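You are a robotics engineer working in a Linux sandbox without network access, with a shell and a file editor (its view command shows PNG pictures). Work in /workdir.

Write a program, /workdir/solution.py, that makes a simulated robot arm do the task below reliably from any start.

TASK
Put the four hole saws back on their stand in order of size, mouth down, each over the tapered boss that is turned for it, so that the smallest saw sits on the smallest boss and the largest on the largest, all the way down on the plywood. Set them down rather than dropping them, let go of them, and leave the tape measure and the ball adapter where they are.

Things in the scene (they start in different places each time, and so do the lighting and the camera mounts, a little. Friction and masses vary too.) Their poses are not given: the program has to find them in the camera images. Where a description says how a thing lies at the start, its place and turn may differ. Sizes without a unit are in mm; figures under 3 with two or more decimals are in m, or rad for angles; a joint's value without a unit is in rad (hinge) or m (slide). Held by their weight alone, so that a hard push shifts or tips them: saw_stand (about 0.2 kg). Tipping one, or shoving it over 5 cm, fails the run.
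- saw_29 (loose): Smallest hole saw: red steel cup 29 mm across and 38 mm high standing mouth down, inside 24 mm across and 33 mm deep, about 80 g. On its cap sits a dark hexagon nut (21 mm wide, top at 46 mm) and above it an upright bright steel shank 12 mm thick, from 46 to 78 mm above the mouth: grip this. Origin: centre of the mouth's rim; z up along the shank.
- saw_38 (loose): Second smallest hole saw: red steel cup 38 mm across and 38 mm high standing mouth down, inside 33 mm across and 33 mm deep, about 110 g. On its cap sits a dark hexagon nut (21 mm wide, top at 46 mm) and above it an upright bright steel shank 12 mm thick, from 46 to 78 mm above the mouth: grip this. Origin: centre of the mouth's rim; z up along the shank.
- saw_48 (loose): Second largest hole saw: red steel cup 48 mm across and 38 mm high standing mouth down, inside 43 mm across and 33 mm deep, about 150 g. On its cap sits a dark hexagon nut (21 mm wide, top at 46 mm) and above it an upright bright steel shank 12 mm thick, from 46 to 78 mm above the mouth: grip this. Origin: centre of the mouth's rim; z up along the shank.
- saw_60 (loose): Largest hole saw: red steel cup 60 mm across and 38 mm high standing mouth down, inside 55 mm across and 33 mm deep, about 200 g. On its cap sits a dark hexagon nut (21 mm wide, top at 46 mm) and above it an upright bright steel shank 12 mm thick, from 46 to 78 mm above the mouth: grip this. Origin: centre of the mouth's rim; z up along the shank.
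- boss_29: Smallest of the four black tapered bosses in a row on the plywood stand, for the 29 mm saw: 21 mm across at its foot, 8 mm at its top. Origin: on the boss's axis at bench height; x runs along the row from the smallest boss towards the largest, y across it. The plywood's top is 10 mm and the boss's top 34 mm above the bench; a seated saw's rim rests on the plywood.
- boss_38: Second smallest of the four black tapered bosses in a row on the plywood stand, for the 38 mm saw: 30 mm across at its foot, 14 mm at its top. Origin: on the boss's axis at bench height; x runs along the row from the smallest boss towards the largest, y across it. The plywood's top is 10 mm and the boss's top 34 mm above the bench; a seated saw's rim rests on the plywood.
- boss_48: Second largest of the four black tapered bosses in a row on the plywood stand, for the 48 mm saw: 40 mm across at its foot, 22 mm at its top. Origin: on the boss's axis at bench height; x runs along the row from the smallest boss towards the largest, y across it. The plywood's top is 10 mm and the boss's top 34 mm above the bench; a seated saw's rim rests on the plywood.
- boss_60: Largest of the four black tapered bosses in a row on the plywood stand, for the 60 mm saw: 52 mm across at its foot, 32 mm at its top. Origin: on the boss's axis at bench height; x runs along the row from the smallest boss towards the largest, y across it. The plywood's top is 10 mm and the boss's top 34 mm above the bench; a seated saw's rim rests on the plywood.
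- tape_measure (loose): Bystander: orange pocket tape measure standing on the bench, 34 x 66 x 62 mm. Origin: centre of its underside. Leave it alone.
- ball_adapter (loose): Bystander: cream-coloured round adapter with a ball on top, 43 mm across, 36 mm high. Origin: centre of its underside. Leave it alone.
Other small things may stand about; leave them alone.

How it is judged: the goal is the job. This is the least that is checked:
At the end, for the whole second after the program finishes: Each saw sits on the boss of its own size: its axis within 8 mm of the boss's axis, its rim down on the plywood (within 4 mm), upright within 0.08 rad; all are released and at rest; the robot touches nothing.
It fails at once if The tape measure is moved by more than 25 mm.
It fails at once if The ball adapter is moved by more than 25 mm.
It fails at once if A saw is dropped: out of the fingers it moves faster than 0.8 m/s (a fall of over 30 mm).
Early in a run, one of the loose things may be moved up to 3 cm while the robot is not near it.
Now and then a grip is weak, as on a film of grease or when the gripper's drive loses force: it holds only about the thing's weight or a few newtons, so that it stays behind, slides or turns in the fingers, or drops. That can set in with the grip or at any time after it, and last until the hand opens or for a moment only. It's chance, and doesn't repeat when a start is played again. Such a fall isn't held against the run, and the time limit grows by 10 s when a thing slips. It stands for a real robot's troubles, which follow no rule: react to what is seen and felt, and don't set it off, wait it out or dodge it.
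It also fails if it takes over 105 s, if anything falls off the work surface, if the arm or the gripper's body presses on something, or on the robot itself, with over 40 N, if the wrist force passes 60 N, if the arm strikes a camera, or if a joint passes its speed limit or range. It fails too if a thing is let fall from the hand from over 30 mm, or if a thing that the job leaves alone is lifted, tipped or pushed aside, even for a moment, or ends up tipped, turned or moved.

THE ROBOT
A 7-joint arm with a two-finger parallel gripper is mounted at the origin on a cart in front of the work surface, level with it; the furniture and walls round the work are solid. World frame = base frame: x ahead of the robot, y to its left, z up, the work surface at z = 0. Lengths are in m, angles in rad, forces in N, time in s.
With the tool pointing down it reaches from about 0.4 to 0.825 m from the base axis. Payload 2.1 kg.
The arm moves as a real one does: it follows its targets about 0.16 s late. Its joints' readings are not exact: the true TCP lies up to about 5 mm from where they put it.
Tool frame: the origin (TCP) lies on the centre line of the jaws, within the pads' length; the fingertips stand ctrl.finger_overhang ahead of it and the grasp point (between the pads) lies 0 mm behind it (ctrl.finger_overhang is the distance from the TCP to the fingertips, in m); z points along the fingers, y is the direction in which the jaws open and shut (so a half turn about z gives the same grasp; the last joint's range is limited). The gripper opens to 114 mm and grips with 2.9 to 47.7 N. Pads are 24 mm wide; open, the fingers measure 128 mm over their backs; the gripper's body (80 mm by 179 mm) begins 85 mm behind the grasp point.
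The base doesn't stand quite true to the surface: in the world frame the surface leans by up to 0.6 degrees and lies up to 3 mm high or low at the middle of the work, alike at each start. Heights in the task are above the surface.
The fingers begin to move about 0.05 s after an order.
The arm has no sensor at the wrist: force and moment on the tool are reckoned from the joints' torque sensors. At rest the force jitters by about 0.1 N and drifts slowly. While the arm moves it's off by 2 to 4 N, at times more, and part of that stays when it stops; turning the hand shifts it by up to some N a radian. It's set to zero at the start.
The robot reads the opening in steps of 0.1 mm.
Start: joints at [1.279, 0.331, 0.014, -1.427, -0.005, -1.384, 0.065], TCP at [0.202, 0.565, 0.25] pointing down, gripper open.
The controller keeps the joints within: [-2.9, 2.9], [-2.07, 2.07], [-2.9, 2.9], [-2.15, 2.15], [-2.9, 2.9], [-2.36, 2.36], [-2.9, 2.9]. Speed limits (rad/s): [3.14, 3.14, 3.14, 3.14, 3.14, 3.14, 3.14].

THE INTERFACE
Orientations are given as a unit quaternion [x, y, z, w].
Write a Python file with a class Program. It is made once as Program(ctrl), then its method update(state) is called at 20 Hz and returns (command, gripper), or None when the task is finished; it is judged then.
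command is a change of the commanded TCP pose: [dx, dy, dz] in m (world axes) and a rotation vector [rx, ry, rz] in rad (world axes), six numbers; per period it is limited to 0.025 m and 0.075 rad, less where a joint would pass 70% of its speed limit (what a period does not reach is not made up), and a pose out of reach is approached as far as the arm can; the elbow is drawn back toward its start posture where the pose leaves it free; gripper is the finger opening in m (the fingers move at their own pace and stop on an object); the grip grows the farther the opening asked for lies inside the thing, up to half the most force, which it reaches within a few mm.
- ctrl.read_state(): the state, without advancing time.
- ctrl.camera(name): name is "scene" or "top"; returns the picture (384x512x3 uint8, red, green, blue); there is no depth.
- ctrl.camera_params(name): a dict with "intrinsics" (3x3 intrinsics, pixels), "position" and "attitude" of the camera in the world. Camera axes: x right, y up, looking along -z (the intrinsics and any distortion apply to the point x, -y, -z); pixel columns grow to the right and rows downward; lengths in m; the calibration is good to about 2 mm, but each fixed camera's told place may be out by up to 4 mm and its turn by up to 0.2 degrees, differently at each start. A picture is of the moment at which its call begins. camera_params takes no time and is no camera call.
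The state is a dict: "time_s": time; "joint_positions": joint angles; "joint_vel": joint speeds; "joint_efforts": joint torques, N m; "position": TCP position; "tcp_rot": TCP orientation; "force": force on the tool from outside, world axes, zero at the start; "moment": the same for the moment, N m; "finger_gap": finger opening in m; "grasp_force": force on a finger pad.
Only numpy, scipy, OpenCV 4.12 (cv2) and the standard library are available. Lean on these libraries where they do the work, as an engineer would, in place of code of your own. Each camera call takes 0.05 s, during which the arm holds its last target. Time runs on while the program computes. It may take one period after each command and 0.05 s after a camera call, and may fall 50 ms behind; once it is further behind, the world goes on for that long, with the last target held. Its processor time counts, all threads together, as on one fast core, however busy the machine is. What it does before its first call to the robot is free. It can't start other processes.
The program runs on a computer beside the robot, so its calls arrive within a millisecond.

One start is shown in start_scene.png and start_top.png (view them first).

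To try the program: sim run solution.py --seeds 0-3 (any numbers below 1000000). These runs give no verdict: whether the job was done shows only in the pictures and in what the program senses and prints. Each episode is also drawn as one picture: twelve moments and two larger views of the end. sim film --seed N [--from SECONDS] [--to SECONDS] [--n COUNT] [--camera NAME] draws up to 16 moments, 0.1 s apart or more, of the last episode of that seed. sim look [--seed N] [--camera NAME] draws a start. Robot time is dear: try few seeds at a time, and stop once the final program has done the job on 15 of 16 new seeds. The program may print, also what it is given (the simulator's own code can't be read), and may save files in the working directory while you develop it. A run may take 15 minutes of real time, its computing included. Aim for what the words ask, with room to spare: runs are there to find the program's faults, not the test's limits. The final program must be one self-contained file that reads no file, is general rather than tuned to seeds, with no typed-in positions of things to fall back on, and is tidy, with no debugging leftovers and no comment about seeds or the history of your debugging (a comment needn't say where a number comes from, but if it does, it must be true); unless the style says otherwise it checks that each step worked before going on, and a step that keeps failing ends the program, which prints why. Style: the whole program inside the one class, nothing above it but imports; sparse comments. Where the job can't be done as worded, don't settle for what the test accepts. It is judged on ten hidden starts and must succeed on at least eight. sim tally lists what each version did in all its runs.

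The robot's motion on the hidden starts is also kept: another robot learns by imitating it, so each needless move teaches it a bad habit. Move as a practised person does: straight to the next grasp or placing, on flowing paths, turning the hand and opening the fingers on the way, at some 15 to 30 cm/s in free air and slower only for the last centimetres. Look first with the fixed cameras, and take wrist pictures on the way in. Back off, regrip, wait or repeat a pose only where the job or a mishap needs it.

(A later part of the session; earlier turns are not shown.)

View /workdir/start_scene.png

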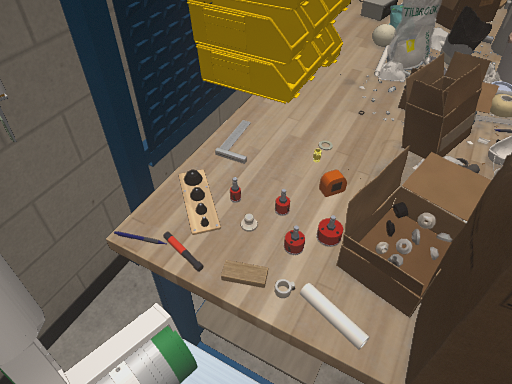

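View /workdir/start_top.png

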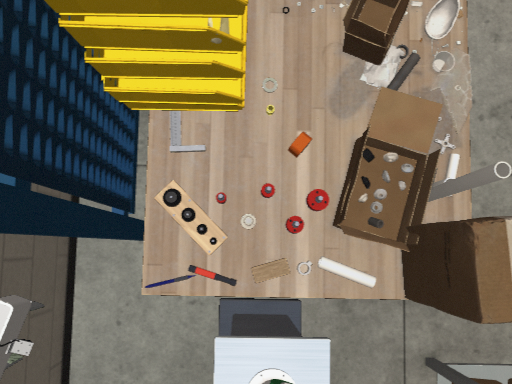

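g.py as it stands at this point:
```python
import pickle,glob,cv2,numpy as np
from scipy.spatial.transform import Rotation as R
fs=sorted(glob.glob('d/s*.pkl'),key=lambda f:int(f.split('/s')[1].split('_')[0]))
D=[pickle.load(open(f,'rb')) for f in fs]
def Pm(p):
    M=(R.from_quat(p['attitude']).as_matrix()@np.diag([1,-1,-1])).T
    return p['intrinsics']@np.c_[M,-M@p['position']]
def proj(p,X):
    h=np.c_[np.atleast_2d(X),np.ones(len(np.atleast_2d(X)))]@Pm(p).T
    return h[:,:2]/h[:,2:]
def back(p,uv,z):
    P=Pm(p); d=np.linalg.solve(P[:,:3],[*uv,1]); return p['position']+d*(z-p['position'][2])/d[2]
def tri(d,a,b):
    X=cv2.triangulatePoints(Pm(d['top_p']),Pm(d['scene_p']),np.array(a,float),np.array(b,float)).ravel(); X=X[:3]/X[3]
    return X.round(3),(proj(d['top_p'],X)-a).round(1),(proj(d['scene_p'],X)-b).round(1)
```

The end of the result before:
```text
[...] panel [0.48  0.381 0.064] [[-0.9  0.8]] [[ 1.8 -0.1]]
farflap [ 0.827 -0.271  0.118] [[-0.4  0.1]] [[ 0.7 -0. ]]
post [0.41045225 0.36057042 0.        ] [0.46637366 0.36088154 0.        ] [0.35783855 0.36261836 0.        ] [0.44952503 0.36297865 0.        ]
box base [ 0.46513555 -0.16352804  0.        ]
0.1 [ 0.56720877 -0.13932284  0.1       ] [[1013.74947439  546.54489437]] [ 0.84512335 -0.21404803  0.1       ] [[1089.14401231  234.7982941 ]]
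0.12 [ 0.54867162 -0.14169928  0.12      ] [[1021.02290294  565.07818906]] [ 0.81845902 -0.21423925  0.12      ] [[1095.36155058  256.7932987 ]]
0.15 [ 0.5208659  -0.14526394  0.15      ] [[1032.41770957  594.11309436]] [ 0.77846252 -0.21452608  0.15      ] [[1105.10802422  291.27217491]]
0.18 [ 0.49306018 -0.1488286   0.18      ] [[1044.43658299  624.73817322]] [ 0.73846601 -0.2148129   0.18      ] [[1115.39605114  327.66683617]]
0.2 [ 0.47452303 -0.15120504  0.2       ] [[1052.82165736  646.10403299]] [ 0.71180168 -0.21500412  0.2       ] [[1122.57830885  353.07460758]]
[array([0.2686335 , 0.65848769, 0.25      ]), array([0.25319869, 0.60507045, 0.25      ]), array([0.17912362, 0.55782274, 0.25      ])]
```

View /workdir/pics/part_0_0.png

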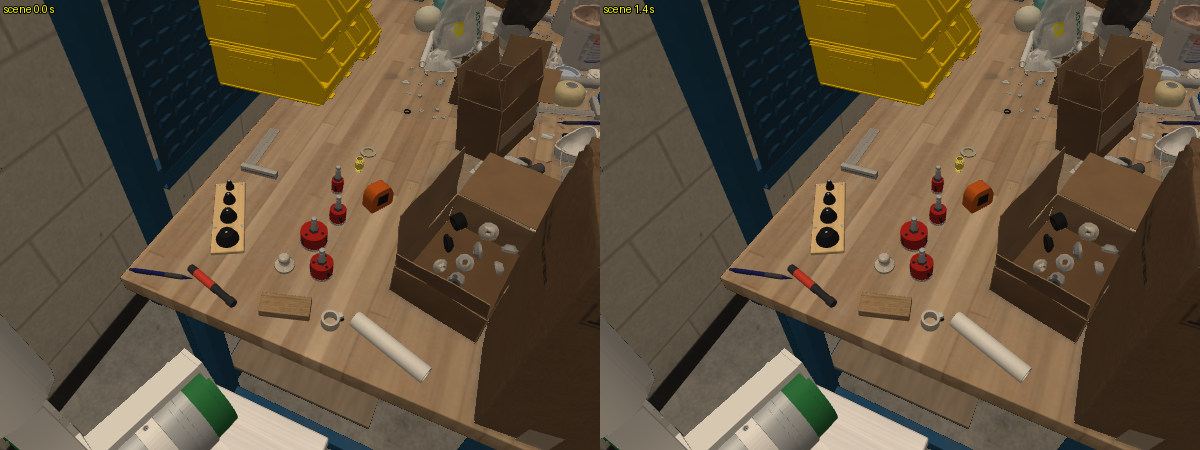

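```bash
cd /workdir; cat > probe2.py <<'E'
import numpy as np, pickle
from scipy.spatial.transform import Rotation as R
class Program:
    def __init__(s, ctrl):
        s.c=ctrl; st=ctrl.read_state(); s.p=st['position'].copy(); s.r=R.from_quat(st['tcp_rot']); s.log=[]; s.pics=[]; s.g=s.run(); s.grip=.114
    def rot(s,a):
        return R.from_matrix(np.array([[-np.sin(a),np.cos(a),0],[np.cos(a),np.sin(a),0],[0,0,-1]]).T)
    def go(s,p,a,T):
        p0=s.p.copy(); r0=s.r; rv=(s.rot(a)*r0.inv()).as_rotvec(); n=int(T*20)
        for i in range(1,n+1):
            u=i/n; u=u**3*(10-15*u+6*u*u)
            q=p0+(np.array(p)-p0)*u; r=R.from_rotvec(rv*u)*r0
            c=np.r_[q-s.p,(r*s.r.inv()).as_rotvec()]; s.p=q; s.r=r
            yield c
        for i in range(12): yield np.zeros(6)
        s.pics.append((s.st,s.c.camera('top'),s.c.camera('scene')))
    def run(s):
        yield from s.go([.28,.30,.25],0,1.8)
        s.grip=.04
        yield from s.go([.5,.15,.13],0,1.6)
        yield from s.go([.5,.15,.13],1.5,2)
        yield from s.go([.5,.26,.13],0,2)
        s.grip=.012
        yield from s.go([.6,-.08,.13],-.2,2.2)
        yield from s.go([.43,0,.13],-1.2,2)
        pickle.dump((s.log,s.pics,s.c.camera_params('top'),s.c.camera_params('scene')),open('/workdir/d/p2.pk','wb'))
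    def update(s, st):
        s.st=st; s.log.append((st,s.p.copy()))
        c=next(s.g,None)
        return None if c is None else (c,s.grip)
E
sim run probe2.py --seeds 1; python3 -c "
from g import *
log,pics,pt,ps=pickle.load(open('d/p2.pk','rb'))
cv2.imwrite('z.png',np.vstack([np.hstack([p[k][...,::-1] for p in pics[i:i+3]]) for i in (0,3) for k in (1,2)]))
np.set_printoptions(precision=4,suppress=True,linewidth=200)
for st,p in log[::3]: print(round(st['time_s'],2),p,(st['position']-p)*1000,st['force'].round(1),st['finger_gap'],st['joint_positions'].round(2))
"
```

View /workdir/z.png

```text
seed 1: ran (17.1 s)
  peaks (forces smoothed over 0.04 s; joint_speed as a share of its limit): {'wrist_N': 1.07, 'joint_speed': 0.49}
seed 1 drawn, picture: /workdir/pics/film_17_1.png
1 run
0.0 [0.1986 0.5676 0.2467] [0. 0. 0.] [0. 0. 0.] 0.113526 [ 1.28  0.33  0.02 -1.43  0.   -1.38  0.07]
0.15 [0.199  0.5662 0.2467] [-0.6147  1.4476 -0.001 ] [-0.2 -0.  -0. ] 0.113526 [ 1.28  0.33  0.02 -1.43  0.   -1.38  0.07]
0.3 [0.2015 0.5581 0.2468] [-2.5198  8.9218  1.1744] [0.2 2.6 0.1] 0.113526 [ 1.28  0.33  0.02 -1.43 -0.   -1.38  0.06]
0.45 [0.207  0.5399 0.2471] [-3.8714 16.81    2.1736] [0.4 2.6 0.8] 0.113526 [ 1.27  0.32  0.01 -1.45 -0.   -1.38  0.04]
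0.6 [0.2157 0.5114 0.2474] [-5.5798 25.7569  2.571 ] [ 1.2  1.6 -1.5] 0.113526 [ 1.26  0.28  0.   -1.49 -0.   -1.37 -0.  ]
0.75 [0.2268 0.4748 0.2479] [-7.7868 34.2395  2.8869] [-0.2  2.5 -1.3] 0.113526 [ 1.24  0.24 -0.01 -1.55  0.   -1.36 -0.07]
0.9 [0.2393 0.4338 0.2484] [-8.9101 39.314   3.2026] [0.9 2.9 1. ] 0.113526 [ 1.22  0.18 -0.04 -1.61  0.   -1.34 -0.16]
1.05 [0.2518 0.3927 0.2489] [-8.7546 39.9376  3.5035] [ 0.9  0.9 -0.5] 0.113526 [ 1.19  0.12 -0.06 -1.68  0.   -1.33 -0.27]
1.2 [0.2629 0.3562 0.2493] [-7.7948 35.9566  3.6883] [0.8 1.9 0.7] 0.113526 [ 1.16  0.07 -0.09 -1.74  0.   -1.33 -0.38]
1.35 [0.2716 0.3277 0.2497] [-5.8664 25.9473  3.7656] [ 0.5  1.5 -0.6] 0.113526 [ 1.14  0.02 -0.12 -1.79  0.   -1.33 -0.49]
1.5 [0.2771 0.3095 0.2499] [-0.4311 13.2825  3.9129] [1.6 1.4 0.3] 0.113526 [ 1.11 -0.01 -0.16 -1.82 -0.01 -1.33 -0.57]
1.65 [0.2796 0.3014 0.25  ] [1.9739 3.6827 3.8985] [0.9 1.7 0.3] 0.113526 [ 1.09 -0.03 -0.17 -1.84 -0.01 -1.33 -0.62]
1.8 [0.28 0.3  0.25] [ 3.2831 -2.2049  3.4855] [-0.1  2.4 -0.7] 0.113526 [ 1.09 -0.04 -0.17 -1.85 -0.01 -1.33 -0.65]
1.95 [0.28 0.3  0.25] [ 3.8508 -3.8247  3.0435] [0.7 1.7 0.5] 0.113526 [ 1.08 -0.04 -0.17 -1.85 -0.01 -1.33 -0.65]
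2.1 [0.28 0.3  0.25] [ 3.323  -3.0907  2.8405] [ 0.9  1.8 -0.1] 0.113526 [ 1.08 -0.04 -0.17 -1.85 -0.01 -1.33 -0.65]
2.25 [0.28 0.3  0.25] [ 3.0794 -2.6618  2.7958] [ 0.9  1.7 -0.4] 0.113526 [ 1.07 -0.05 -0.16 -1.85 -0.01 -1.33 -0.65]
2.4 [0.28 0.3  0.25] [ 3.0393 -2.5209  2.8003] [ 0.7  1.9 -0.6] 0.113526 [ 1.07 -0.05 -0.16 -1.85 -0.01 -1.33 -0.65]
2.65 [0.2816 0.2989 0.2491] [ 1.5947 -1.4481  3.6307] [ 0.4  2.1 -0.5] 0.105162 [ 1.07 -0.05 -0.15 -1.85 -0.01 -1.33 -0.66]
2.8 [0.2907 0.2927 0.2441] [-6.5927  4.7064  8.0778] [-0.1  3.1 -1.1] 0.08568 [ 1.06 -0.05 -0.15 -1.85 -0.01 -1.33 -0.66]
2.95 [0.3106 0.2791 0.2333] [-17.1558  13.6616  14.0358] [-0.6  2.1  1.2] 0.065382 [ 1.04 -0.04 -0.16 -1.86 -0.01 -1.31 -0.69]
3.1 [0.3405 0.2587 0.217 ] [-26.8086  19.4501  19.3399] [-0.2  2.6 -0.2] 0.045288 [ 1.01 -0.01 -0.19 -1.86 -0.01 -1.29 -0.75]
3.25 [0.3771 0.2338 0.197 ] [-34.1446  24.5709  22.9193] [ 2.3  2.2 -0.6] 0.040188 [ 0.96  0.02 -0.22 -1.86  0.   -1.25 -0.84]
3.4 [0.4155 0.2076 0.1761] [-38.4534  25.3378  22.4082] [0.3 1.3 0.8] 0.039984 [ 0.89  0.08 -0.26 -1.86  0.02 -1.21 -0.95]
3.55 [0.4504 0.1838 0.1571] [-35.9692  23.6792  20.9389] [2.3 3.2 0. ] 0.039984 [ 0.8   0.15 -0.28 -1.84  0.04 -1.16 -1.06]
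3.7 [0.4772 0.1655 0.1424] [-27.7793  18.1194  16.8615] [ 1.   2.3 -1.8] 0.039984 [ 0.72  0.21 -0.29 -1.81  0.07 -1.12 -1.16]
3.85 [0.4935 0.1545 0.1336] [-15.6975   9.198   11.2446] [1.8 1.4 0.5] 0.039984 [ 0.65  0.26 -0.29 -1.79  0.08 -1.1  -1.23]
4.0 [0.4995 0.1503 0.1303] [-5.5643  1.0923  5.6837] [ 0.4  2.3 -1.1] 0.039984 [ 0.61  0.3  -0.28 -1.77  0.09 -1.08 -1.27]
4.15 [0.5  0.15 0.13] [ 1.0205 -2.2127  3.0805] [ 1.1  2.4 -0.5] 0.039984 [ 0.58  0.31 -0.27 -1.76  0.09 -1.08 -1.29]
4.3 [0.5  0.15 0.13] [ 2.6491 -2.1438  2.6607] [ 0.3  2.3 -0.2] 0.039984 [ 0.57  0.31 -0.26 -1.76  0.09 -1.08 -1.29]
4.45 [0.5  0.15 0.13] [ 2.4869 -2.1224  2.1016] [-0.1  1.5 -1.1] 0.039984 [ 0.56  0.31 -0.25 -1.76  0.08 -1.08 -1.28]
4.6 [0.5  0.15 0.13] [ 2.4648 -1.9833  2.1236] [-0.2  1.3 -0.5] 0.039984 [ 0.56  0.31 -0.24 -1.76  0.08 -1.09 -1.28]
4.85 [0.5  0.15 0.13] [ 3.5178 -1.468   3.2614] [0.8 1.8 0.6] 0.039984 [ 0.54  0.3  -0.23 -1.76  0.07 -1.08 -1.28]
5.0 [0.5  0.15 0.13] [ 3.1147 -1.5008  3.0616] [0.6 1.  0.4] 0.039984 [ 0.54  0.3  -0.22 -1.76  0.07 -1.08 -1.28]
5.15 [0.5  0.15 0.13] [ 3.0443 -1.9424  2.9444] [1.5 2.7 1.6] 0.039984 [ 0.53  0.3  -0.21 -1.76  0.07 -1.08 -1.29]
5.3 [0.5  0.15 0.13] [ 3.0641 -2.301   2.887 ] [0.8 2.7 0.8] 0.039984 [ 0.52  0.29 -0.19 -1.77  0.06 -1.08 -1.33]
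5.45 [0.5  0.15 0.13] [ 3.0848 -2.4001  2.8856] [0.6 1.1 0.7] 0.039984 [ 0.5   0.29 -0.17 -1.77  0.06 -1.08 -1.41]
5.6 [0.5  0.15 0.13] [ 3.0906 -2.4409  2.885 ] [-1.1  3.9 -0.3] 0.039984 [ 0.48  0.28 -0.14 -1.77  0.05 -1.08 -1.55]
5.75 [0.5  0.15 0.13] [ 3.1151 -2.4591  2.8872] [2.5 2.7 0.7] 0.039984 [ 0.45  0.28 -0.11 -1.78  0.04 -1.08 -1.72]
5.9 [0.5  0.15 0.13] [ 3.239  -2.4457  2.8947] [ 0.6  5.3 -0.1] 0.039984 [ 0.42  0.27 -0.08 -1.78  0.03 -1.08 -1.91]
6.05 [0.5  0.15 0.13] [ 3.4555 -2.3898  2.9057] [2.7 4.3 0.5] 0.039984 [ 0.4   0.27 -0.05 -1.79  0.02 -1.08 -2.11]
6.2 [0.5  0.15 0.13] [ 3.5107 -2.3923  2.9178] [-0.6  6.3  0.1] 0.039984 [ 0.37  0.27 -0.03 -1.79  0.01 -1.08 -2.3 ]
6.35 [0.5  0.15 0.13] [ 3.5154 -2.4014  2.9286] [-0.4  5.1 -0.6] 0.039984 [ 0.36  0.26 -0.   -1.79  0.01 -1.08 -2.46]
6.5 [0.5  0.15 0.13] [ 3.5205 -2.4079  2.9352] [2.1 5.3 0. ] 0.039984 [ 0.34  0.26  0.01 -1.79  0.   -1.08 -2.59]
6.65 [0.5  0.15 0.13] [ 3.5204 -2.4025  2.9375] [1.6 7.6 0.7] 0.039984 [ 0.34  0.26  0.02 -1.8   0.   -1.08 -2.66]
6.8 [0.5  0.15 0.13] [ 3.3943 -2.4296  2.9151] [1.3 6.6 0.3] 0.039984 [ 0.33  0.26  0.02 -1.8  -0.   -1.08 -2.7 ]
6.95 [0.5  0.15 0.13] [ 3.2574 -2.4568  2.8847] [1.4 7.5 0.3] 0.039984 [ 0.33  0.26  0.02 -1.8  -0.   -1.08 -2.71]
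7.1 [0.5  0.15 0.13] [ 3.198  -2.4799  2.8837] [1.7 6.9 0.2] 0.039984 [ 0.33  0.26  0.02 -1.8  -0.   -1.09 -2.71]
7.25 [0.5  0.15 0.13] [ 3.169  -2.4847  2.8837] [1.4 6.8 0.2] 0.039984 [ 0.33  0.26  0.02 -1.8  -0.   -1.09 -2.71]
7.4 [0.5  0.15 0.13] [ 3.1392 -2.7313  2.9046] [1.4 6.5 0.6] 0.039984 [ 0.33  0.26  0.02 -1.8   0.   -1.09 -2.71]
7.65 [0.5    0.1504 0.13  ] [ 2.9395 -3.0701  2.9373] [1.1 6.4 0.6] 0.039984 [ 0.34  0.26  0.02 -1.8   0.   -1.09 -2.71]
7.8 [0.5    0.1529 0.13  ] [ 2.5935 -5.0208  2.9665] [1.5 6.3 1.3] 0.039984 [ 0.34  0.26  0.02 -1.8   0.   -1.09 -2.7 ]
7.95 [0.5    0.1587 0.13  ] [ 1.6395 -8.6267  2.7766] [2.1 4.3 1.1] 0.039984 [ 0.35  0.26  0.01 -1.8   0.   -1.09 -2.66]
8.1 [0.5    0.1679 0.13  ] [  1.8251 -13.2076   2.7364] [1.1 5.  0.6] 0.039984 [ 0.36  0.26  0.   -1.79  0.01 -1.09 -2.58]
8.25 [0.5    0.1803 0.13  ] [  1.9782 -16.7843   2.7489] [-0.6  6.1  0.3] 0.039984 [ 0.39  0.27 -0.01 -1.78  0.01 -1.09 -2.44]
8.4 [0.5    0.1948 0.13  ] [  2.03   -19.0851   2.7497] [ 1.5  5.6 -0.6] 0.039984 [ 0.43  0.28 -0.03 -1.77  0.01 -1.09 -2.26]
8.55 [0.5    0.2101 0.13  ] [  2.0819 -20.1695   2.7473] [1.3 3.9 1.3] 0.039984 [ 0.47  0.29 -0.05 -1.76  0.02 -1.09 -2.04]
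8.7 [0.5    0.2251 0.13  ] [  2.1094 -19.8574   2.7378] [1.7 2.7 0. ] 0.039984 [ 0.51  0.31 -0.07 -1.74  0.03 -1.09 -1.82]
8.85 [0.5    0.2383 0.13  ] [  1.9088 -17.7446   2.728 ] [2.  3.6 1.1] 0.039984 [ 0.55  0.32 -0.09 -1.72  0.03 -1.1  -1.59]
9.0 [0.5    0.2486 0.13  ] [  1.3423 -13.679    2.698 ] [ 1.7  2.2 -0.1] 0.039984 [ 0.59  0.33 -0.11 -1.7   0.04 -1.1  -1.4 ]
9.15 [0.5    0.2555 0.13  ] [  1.3693 -10.4864   2.699 ] [2.4 0.6 1.3] 0.039984 [ 0.62  0.35 -0.12 -1.69  0.05 -1.1  -1.25]
9.3 [0.5    0.2591 0.13  ] [ 1.3363 -6.9743  2.6929] [ 1.2  3.2 -0.3] 0.039984 [ 0.63  0.35 -0.13 -1.68  0.05 -1.11 -1.14]
9.45 [0.5  0.26 0.13] [ 1.3607 -4.2512  2.7139] [ 1.8  0.4 -0.1] 0.039984 [ 0.64  0.36 -0.13 -1.68  0.05 -1.11 -1.09]
9.6 [0.5  0.26 0.13] [ 2.3336 -3.6581  2.974 ] [1.6 1.8 0.6] 0.039984 [ 0.64  0.36 -0.13 -1.67  0.05 -1.11 -1.07]
9.75 [0.5  0.26 0.13] [ 2.415  -2.3279  2.8873] [1.2 2.2 1.7] 0.039984 [ 0.64  0.36 -0.12 -1.67  0.05 -1.11 -1.07]
9.9 [0.5  0.26 0.13] [ 2.7591 -2.1658  2.6485] [0.1 1.9 0.8] 0.039984 [ 0.63  0.36 -0.12 -1.67  0.04 -1.11 -1.06]
10.05 [0.5  0.26 0.13] [ 3.1655 -2.2084  2.4296] [0.5 1.4 0.7] 0.039984 [ 0.63  0.36 -0.11 -1.67  0.04 -1.11 -1.06]
10.3 [0.5001 0.2597 0.13  ] [ 3.5453 -1.9107  2.1869] [1.1 1.1 0.5] 0.037025999999999996 [ 0.62  0.36 -0.11 -1.67  0.04 -1.11 -1.06]
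10.45 [0.5012 0.2558 0.13  ] [2.8899 1.6503 2.7325] [1.4 1.8 1.3] 0.018768 [ 0.62  0.36 -0.1  -1.67  0.04 -1.11 -1.06]
10.6 [0.5045 0.2447 0.13  ] [0.7065 8.4319 3.0204] [ 2.5  3.2 -1.1] 0.01224 [ 0.61  0.35 -0.1  -1.68  0.04 -1.11 -1.07]
10.75 [0.5104 0.2248 0.13  ] [-2.5076 17.9025  2.8591] [ 1.2  1.8 -0.2] 0.012036 [ 0.59  0.35 -0.1  -1.68  0.04 -1.11 -1.08]
10.9 [0.5188 0.1961 0.13  ] [-5.0463 26.329   2.849 ] [ 1.2  2.4 -0.2] 0.012036 [ 0.56  0.35 -0.11 -1.69  0.04 -1.1  -1.11]
11.05 [0.5294 0.16   0.13  ] [-6.9752 33.1986  2.8979] [1.6 2.5 0.5] 0.012036 [ 0.52  0.34 -0.12 -1.69  0.04 -1.1  -1.15]
11.2 [0.5415 0.1188 0.13  ] [-8.5372 38.5059  3.2442] [-0.1  1.  -0.1] 0.012036 [ 0.46  0.34 -0.14 -1.69  0.05 -1.1  -1.2 ]
11.35 [0.5543 0.0755 0.13  ] [-11.127   40.3758   3.295 ] [ 2.   1.9 -1.8] 0.012036 [ 0.4   0.35 -0.15 -1.69  0.06 -1.1  -1.26]
11.5 [0.5667 0.0333 0.13  ] [-11.1819  39.8169   3.4676] [1.  2.2 0.6] 0.012036 [ 0.33  0.36 -0.17 -1.68  0.06 -1.11 -1.32]
11.65 [ 0.5779 -0.0048  0.13  ] [-10.2403  36.0252   3.5345] [ 1.5  0.8 -0.3] 0.012036 [ 0.26  0.38 -0.17 -1.65  0.07 -1.11 -1.38]
11.8 [ 0.5871 -0.0362  0.13  ] [-8.5731 28.1057  3.551 ] [ 0.   1.2 -0.6] 0.012036 [ 0.19  0.4  -0.18 -1.63  0.08 -1.12 -1.43]
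11.95 [ 0.5939 -0.0591  0.13  ] [-6.5852 18.9096  3.6203] [ 1.4  1.7 -0.2] 0.012036 [ 0.13  0.42 -0.18 -1.6   0.08 -1.13 -1.47]
12.1 [ 0.598 -0.073  0.13 ] [-4.0659  8.6161  3.8107] [ 0.8  0.9 -0.4] 0.012036 [ 0.09  0.43 -0.18 -1.57  0.08 -1.14 -1.49]
12.25 [ 0.5997 -0.079   0.13  ] [-0.4294  2.9533  3.3375] [0.5 1.5 0.5] 0.012036 [ 0.06  0.44 -0.17 -1.56  0.08 -1.14 -1.5 ]
12.4 [ 0.6  -0.08  0.13] [ 1.9419 -0.9474  2.9356] [0.4 0.9 0.3] 0.012036 [ 0.04  0.45 -0.16 -1.55  0.08 -1.14 -1.5 ]
12.55 [ 0.6  -0.08  0.13] [ 2.849  -1.7986  2.671 ] [0.2 1.6 1.8] 0.012036 [ 0.04  0.45 -0.15 -1.55  0.07 -1.15 -1.5 ]
12.7 [ 0.6  -0.08  0.13] [ 3.3556 -1.8453  2.1969] [-0.4  2.5  2.3] 0.012036 [ 0.03  0.45 -0.14 -1.55  0.07 -1.15 -1.5 ]
12.85 [ 0.6  -0.08  0.13] [ 3.837  -1.8621  1.7641] [-0.2  2.3  1.7] 0.012036 [ 0.03  0.45 -0.14 -1.55  0.07 -1.15 -1.49]
13.0 [ 0.6  -0.08  0.13] [ 4.4654 -1.8887  2.5845] [0.6 0.7 1.3] 0.012036 [ 0.02  0.45 -0.13 -1.55  0.06 -1.15 -1.49]
13.25 [ 0.5994 -0.0797  0.13  ] [ 4.2005 -2.2023  2.8994] [0.6 1.5 1.3] 0.012036 [ 0.01  0.44 -0.12 -1.55  0.06 -1.14 -1.49]
13.4 [ 0.5955 -0.0779  0.13  ] [ 6.786  -3.8951  2.8594] [1.4 0.2 1.4] 0.012036 [ 0.01  0.44 -0.12 -1.56  0.05 -1.14 -1.48]
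13.55 [ 0.5866 -0.0737  0.13  ] [11.3116 -7.1386  2.7931] [ 2.6  2.1 -0.4] 0.012036 [ 0.01  0.43 -0.12 -1.57  0.05 -1.14 -1.45]
13.7 [ 0.5723 -0.067   0.13  ] [ 17.3945 -10.3127   2.7091] [ 1.4  1.2 -1.2] 0.012036 [ 0.02  0.41 -0.12 -1.59  0.05 -1.13 -1.39]
13.85 [ 0.5532 -0.058   0.13  ] [ 24.0532 -12.731    2.8537] [ 1.1  2.  -0.3] 0.012036 [ 0.05  0.39 -0.13 -1.63  0.06 -1.11 -1.3 ]
14.0 [ 0.5308 -0.0475  0.13  ] [ 27.6756 -14.2758   3.0171] [ 1.   0.3 -0. ] 0.012036 [ 0.08  0.35 -0.15 -1.68  0.06 -1.1  -1.18]
14.15 [ 0.507  -0.0363  0.13  ] [ 29.4784 -14.8307   3.2   ] [ 0.8 -0.2 -0. ] 0.012036 [ 0.12  0.31 -0.17 -1.74  0.06 -1.08 -1.04]
14.3 [ 0.484  -0.0254  0.13  ] [ 27.9342 -13.9829   3.3419] [-0.2 -1.  -1.6] 0.012036 [ 0.16  0.27 -0.19 -1.8   0.06 -1.07 -0.87]
14.45 [ 0.4636 -0.0158  0.13  ] [ 24.7061 -11.4759   3.4524] [-1.4  0.5 -0.7] 0.012036 [ 0.2   0.23 -0.21 -1.85  0.05 -1.06 -0.71]
14.6 [ 0.4476 -0.0083  0.13  ] [20.5414 -9.5353  3.5242] [-0.1  0.7 -0.8] 0.012036 [ 0.24  0.19 -0.22 -1.9   0.04 -1.06 -0.56]
14.75 [ 0.4369 -0.0032  0.13  ] [15.2785 -7.1502  3.5504] [-1.7 -0.1 -0.9] 0.012036 [ 0.27  0.16 -0.22 -1.93  0.04 -1.05 -0.44]
14.9 [ 0.4315 -0.0007  0.13  ] [ 9.8818 -4.7018  3.5492] [-2.6  1.4 -0.3] 0.012036 [ 0.28  0.13 -0.22 -1.96  0.03 -1.05 -0.36]
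15.05 [ 0.43 -0.    0.13] [ 5.6125 -2.8676  3.4812] [-2.6 -0.1 -0.5] 0.012036 [ 0.29  0.12 -0.23 -1.97  0.03 -1.05 -0.32]
15.2 [0.43 0.   0.13] [ 3.6687 -2.4477  3.1548] [-1.8 -1.   0.1] 0.012036 [ 0.3   0.12 -0.23 -1.98  0.03 -1.05 -0.31]
15.35 [0.43 0.   0.13] [ 3.2378 -2.5135  2.9137] [-1.8 -0.7 -0.6] 0.012036 [ 0.3   0.12 -0.23 -1.98  0.02 -1.05 -0.31]
15.5 [0.43 0.   0.13] [ 3.1004 -2.5674  2.8326] [-1.5 -0.9 -0.5] 0.012036 [ 0.3   0.12 -0.23 -1.98  0.02 -1.05 -0.31]
15.65 [0.43 0.   0.13] [ 3.0235 -2.623   2.8374] [-1.8 -0.9 -0.8] 0.012036 [ 0.3   0.12 -0.23 -1.98  0.02 -1.05 -0.31]
```

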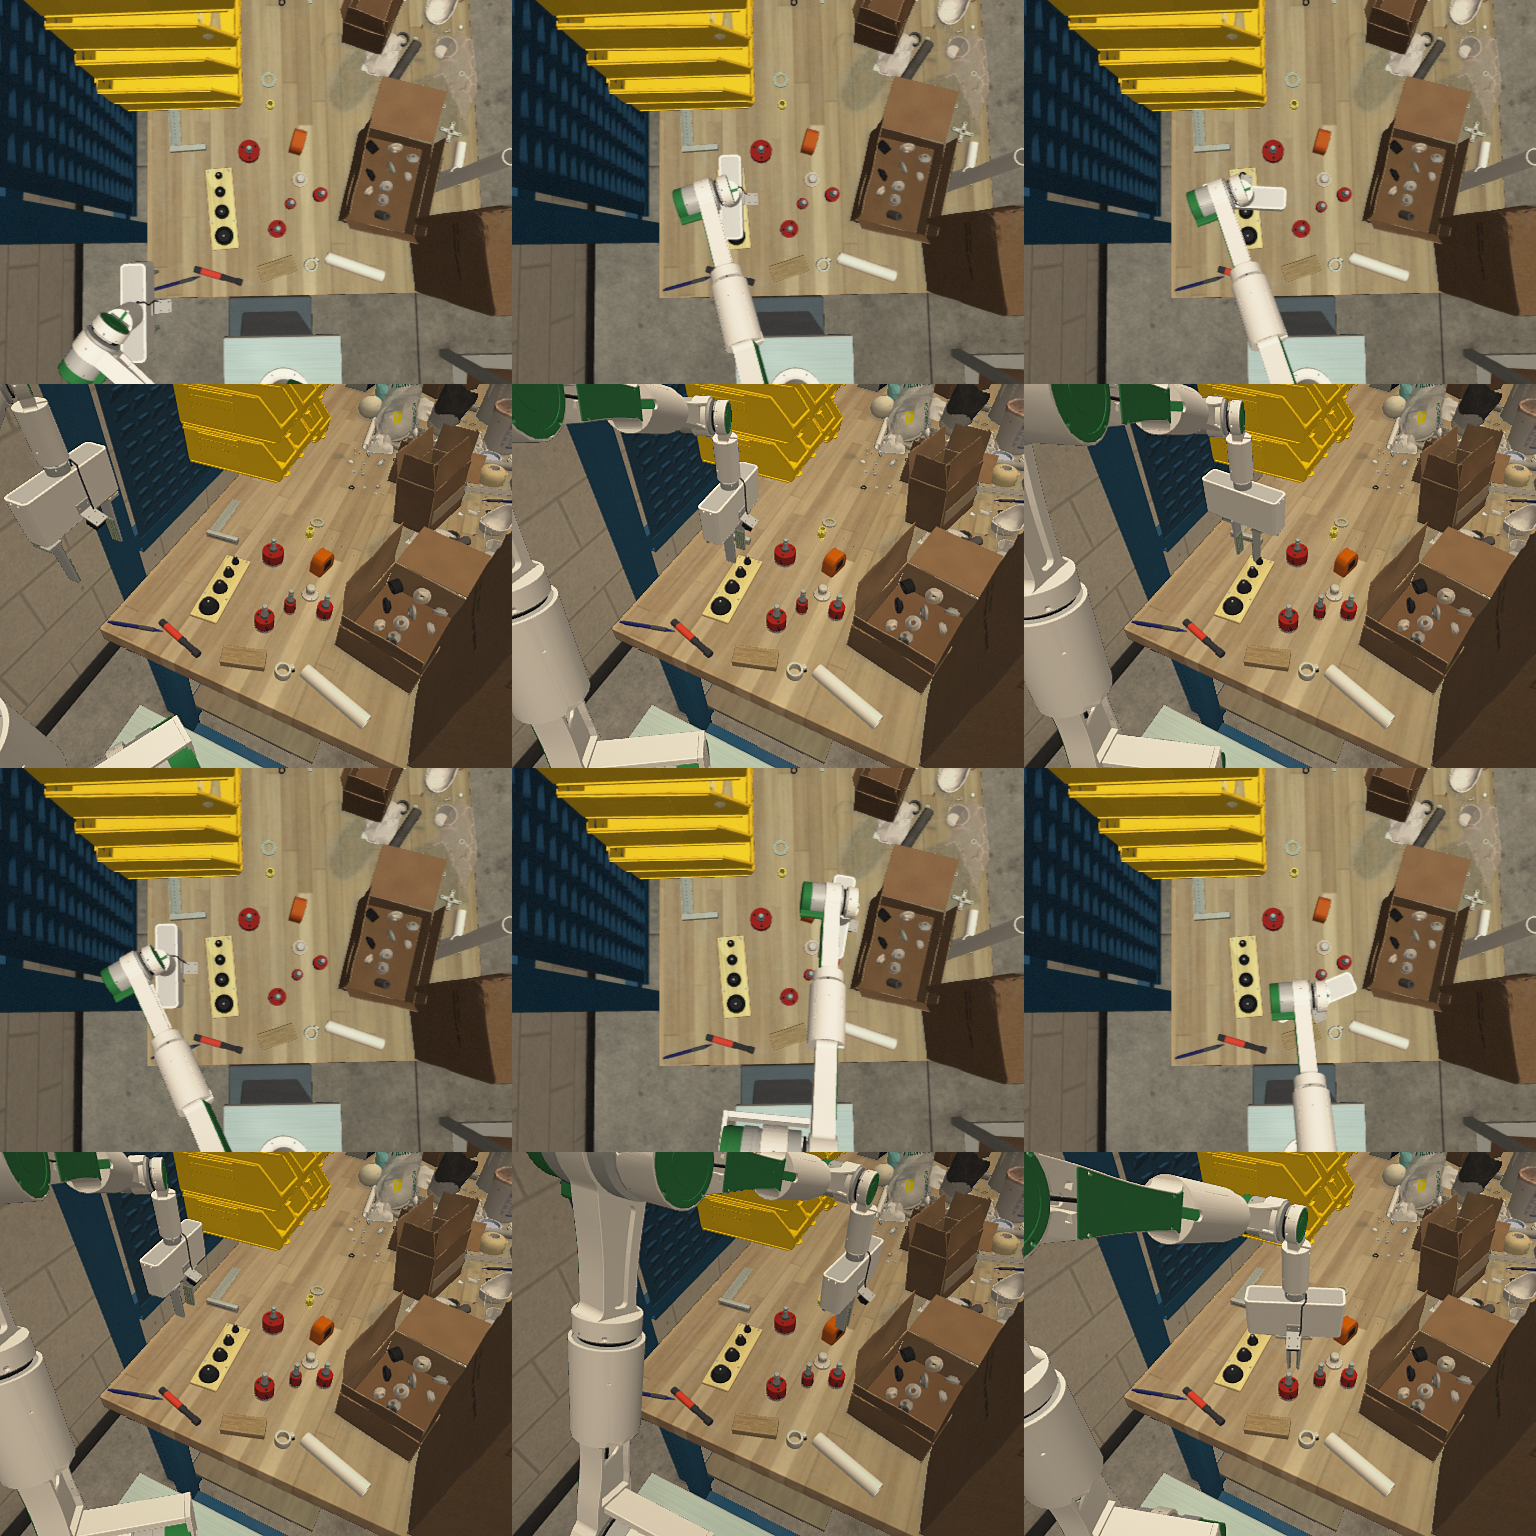

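```bash
cd /workdir; cat > fk.py <<'E'
from g import *
from scipy.optimize import least_squares
log,pics,pt,ps=pickle.load(open('d/p2.pk','rb'))
Q=np.array([s['joint_positions'] for s,_ in log[::5]]);X=np.array([s['position'] for s,_ in log[::5]])
def fk(q,L,sg):
    r=R.identity();p=np.array([0,0,L[0]]);out=[]
    for i,ax in enumerate('zyzyzyz'):
        r=r*R.from_euler(ax,q[i]*sg[i])
        out.append((p.copy(),r))
        if i in(1,3,5): p=p+r.apply([0,0,L[(i+1)//2]])
    return p,out
sg=[1,1,1,-1,1,-1,1]
o=least_squares(lambda L:np.concatenate([fk(q,L,sg)[0]-x for q,x in zip(Q,X)]),[.3,.4,.4,.3]);L=o.x
if __name__=='__main__':
  print(L,abs(o.fun).max())
  ims=[]
  for i in (1,3,4,5):
    st,top,sc=pics[i];p,out=fk(st['joint_positions'],L,sg);w,r=out[5]
    print(p,w,r.apply([0,1,0]),out[3][0])
    rt=R.from_quat(st['tcp_rot']);row=[]
    for im,cp in((top,pt),(sc,ps)):
        c=proj(cp,(p+w)/2)[0].astype(int); im=cv2.resize(im[...,::-1],None,fx=4,fy=4,interpolation=cv2.INTER_CUBIC)
        pts=[w+r.apply([a,k,0]) for k in(-.03,0,.05,.1) for a in (0,)]+[w+np.array([0,0,0])+r.apply([0,.1,0])+np.cross(r.apply([0,1,0]),[0,0,1])*a for a in(-.04,.04)]
        for u in proj(cp,pts): cv2.circle(im,tuple((u*4+1.5).astype(int)),3,(0,0,255),-1)
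        pts=[p+rt.apply([a,b,-z]) for a in(-.04,.04) for b in(-.09,.09) for z in(.085,.16)]+[p,p+rt.apply([0,0,.011])]
        for u in proj(cp,pts): cv2.circle(im,tuple((u*4+1.5).astype(int)),3,(255,0,0),-1)
        for u in proj(cp,[p+rt.apply([-.07,0,-.09])]): cv2.circle(im,tuple((u*4+1.5).astype(int)),3,(255,0,255),-1)
        x0=max(0,c[0]*4-250);y0=max(0,c[1]*4-330)
        row.append(im[y0:y0+660,x0:x0+500])
    ims.append(np.vstack(row))
  cv2.imwrite('z.png',np.hstack(ims))
E
python3 fk.py; python3 -c "
from g import *
d=D[1]
f=lambda u,v:((u+.5)/3-.5,(v+.5)/3-.5)
for n,a,b in [('bin1 top',(650,287),(815,175)),('bin2 top',(640,197),(805,37)),('bin2 lip',(738,250),(873,135)),('bin1 lip',(742,325),(868,255))]:  print(n,*tri(d,f(*a),f(*b)))
for X in [(.41,.36),(.41,.42),(.46,.36)]: print(X,proj(d['scene_p'],[(*X,z) for z in (0,.3,.5)]).ravel()*3,proj(d['top_p'],[(*X,z) for z in (0,.3,.5,.8)]).ravel()*3)
"
```

View /workdir/z.png

```text
[0.02611796 0.42600445 0.45708566 0.09047221] 0.04170779573738034
[0.49739366 0.18350128 0.1300707 ] [0.49699468 0.18344743 0.22054201] [-2.87941760e-01  9.57647666e-01 -6.99810800e-04] [0.1090993  0.06697141 0.43243307]
[0.48037766 0.28592168 0.13251679] [0.47991899 0.28585353 0.22298781] [-0.48432096  0.87488855 -0.00179635] [0.12104423 0.08760248 0.42505893]
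[ 0.59903142 -0.04662228  0.13357296] [ 0.59849428 -0.04661264  0.22404358] [1.20744290e-01 9.92683456e-01 6.11101028e-04] [0.1841049  0.00367665 0.41026853]
[0.4439001  0.03671995 0.130588  ] [0.44360188 0.03717419 0.22105858] [-0.05974121  0.99820031 -0.00520874] [0.04812639 0.01469557 0.44914005]
bin1 top [0.745 0.161 0.293] [[ 0.4 -0.2]] [[-0.6  0. ]]
bin2 top [0.77  0.169 0.396] [[-4.3  2.4]] [[ 6.7 -0.4]]
bin2 lip [0.753 0.101 0.34 ] [[-3.1  1.6]] [[ 5.  -0.2]]
bin1 lip [0.726 0.095 0.248] [[-0.6  0.3]] [[ 1. -0.]]
(0.41, 0.36) [431.88232687 583.15758835 349.7094586  301.51812125 265.00118233
  11.18879126] [464.6081821  734.47936887 378.35242738 736.06540661 287.54616535
 737.73511732  30.4461723  742.46257339]
(0.41, 0.42) [380.01283328 559.34656807 286.01749275 277.6846857  190.04177698
  -9.91149311] [ 400.37109133  735.28935582  296.03061274  737.10324761  186.20369288
  739.01251764 -124.6486411   744.41648459]
(0.46, 0.36) [466.72179417 547.93582583 396.47598262 267.04099812 325.1486983
 -18.17835946] [464.90311649 680.80467082 379.09269938 667.30470059 288.92658144
 653.11947753  34.58765144 613.10606076]
```

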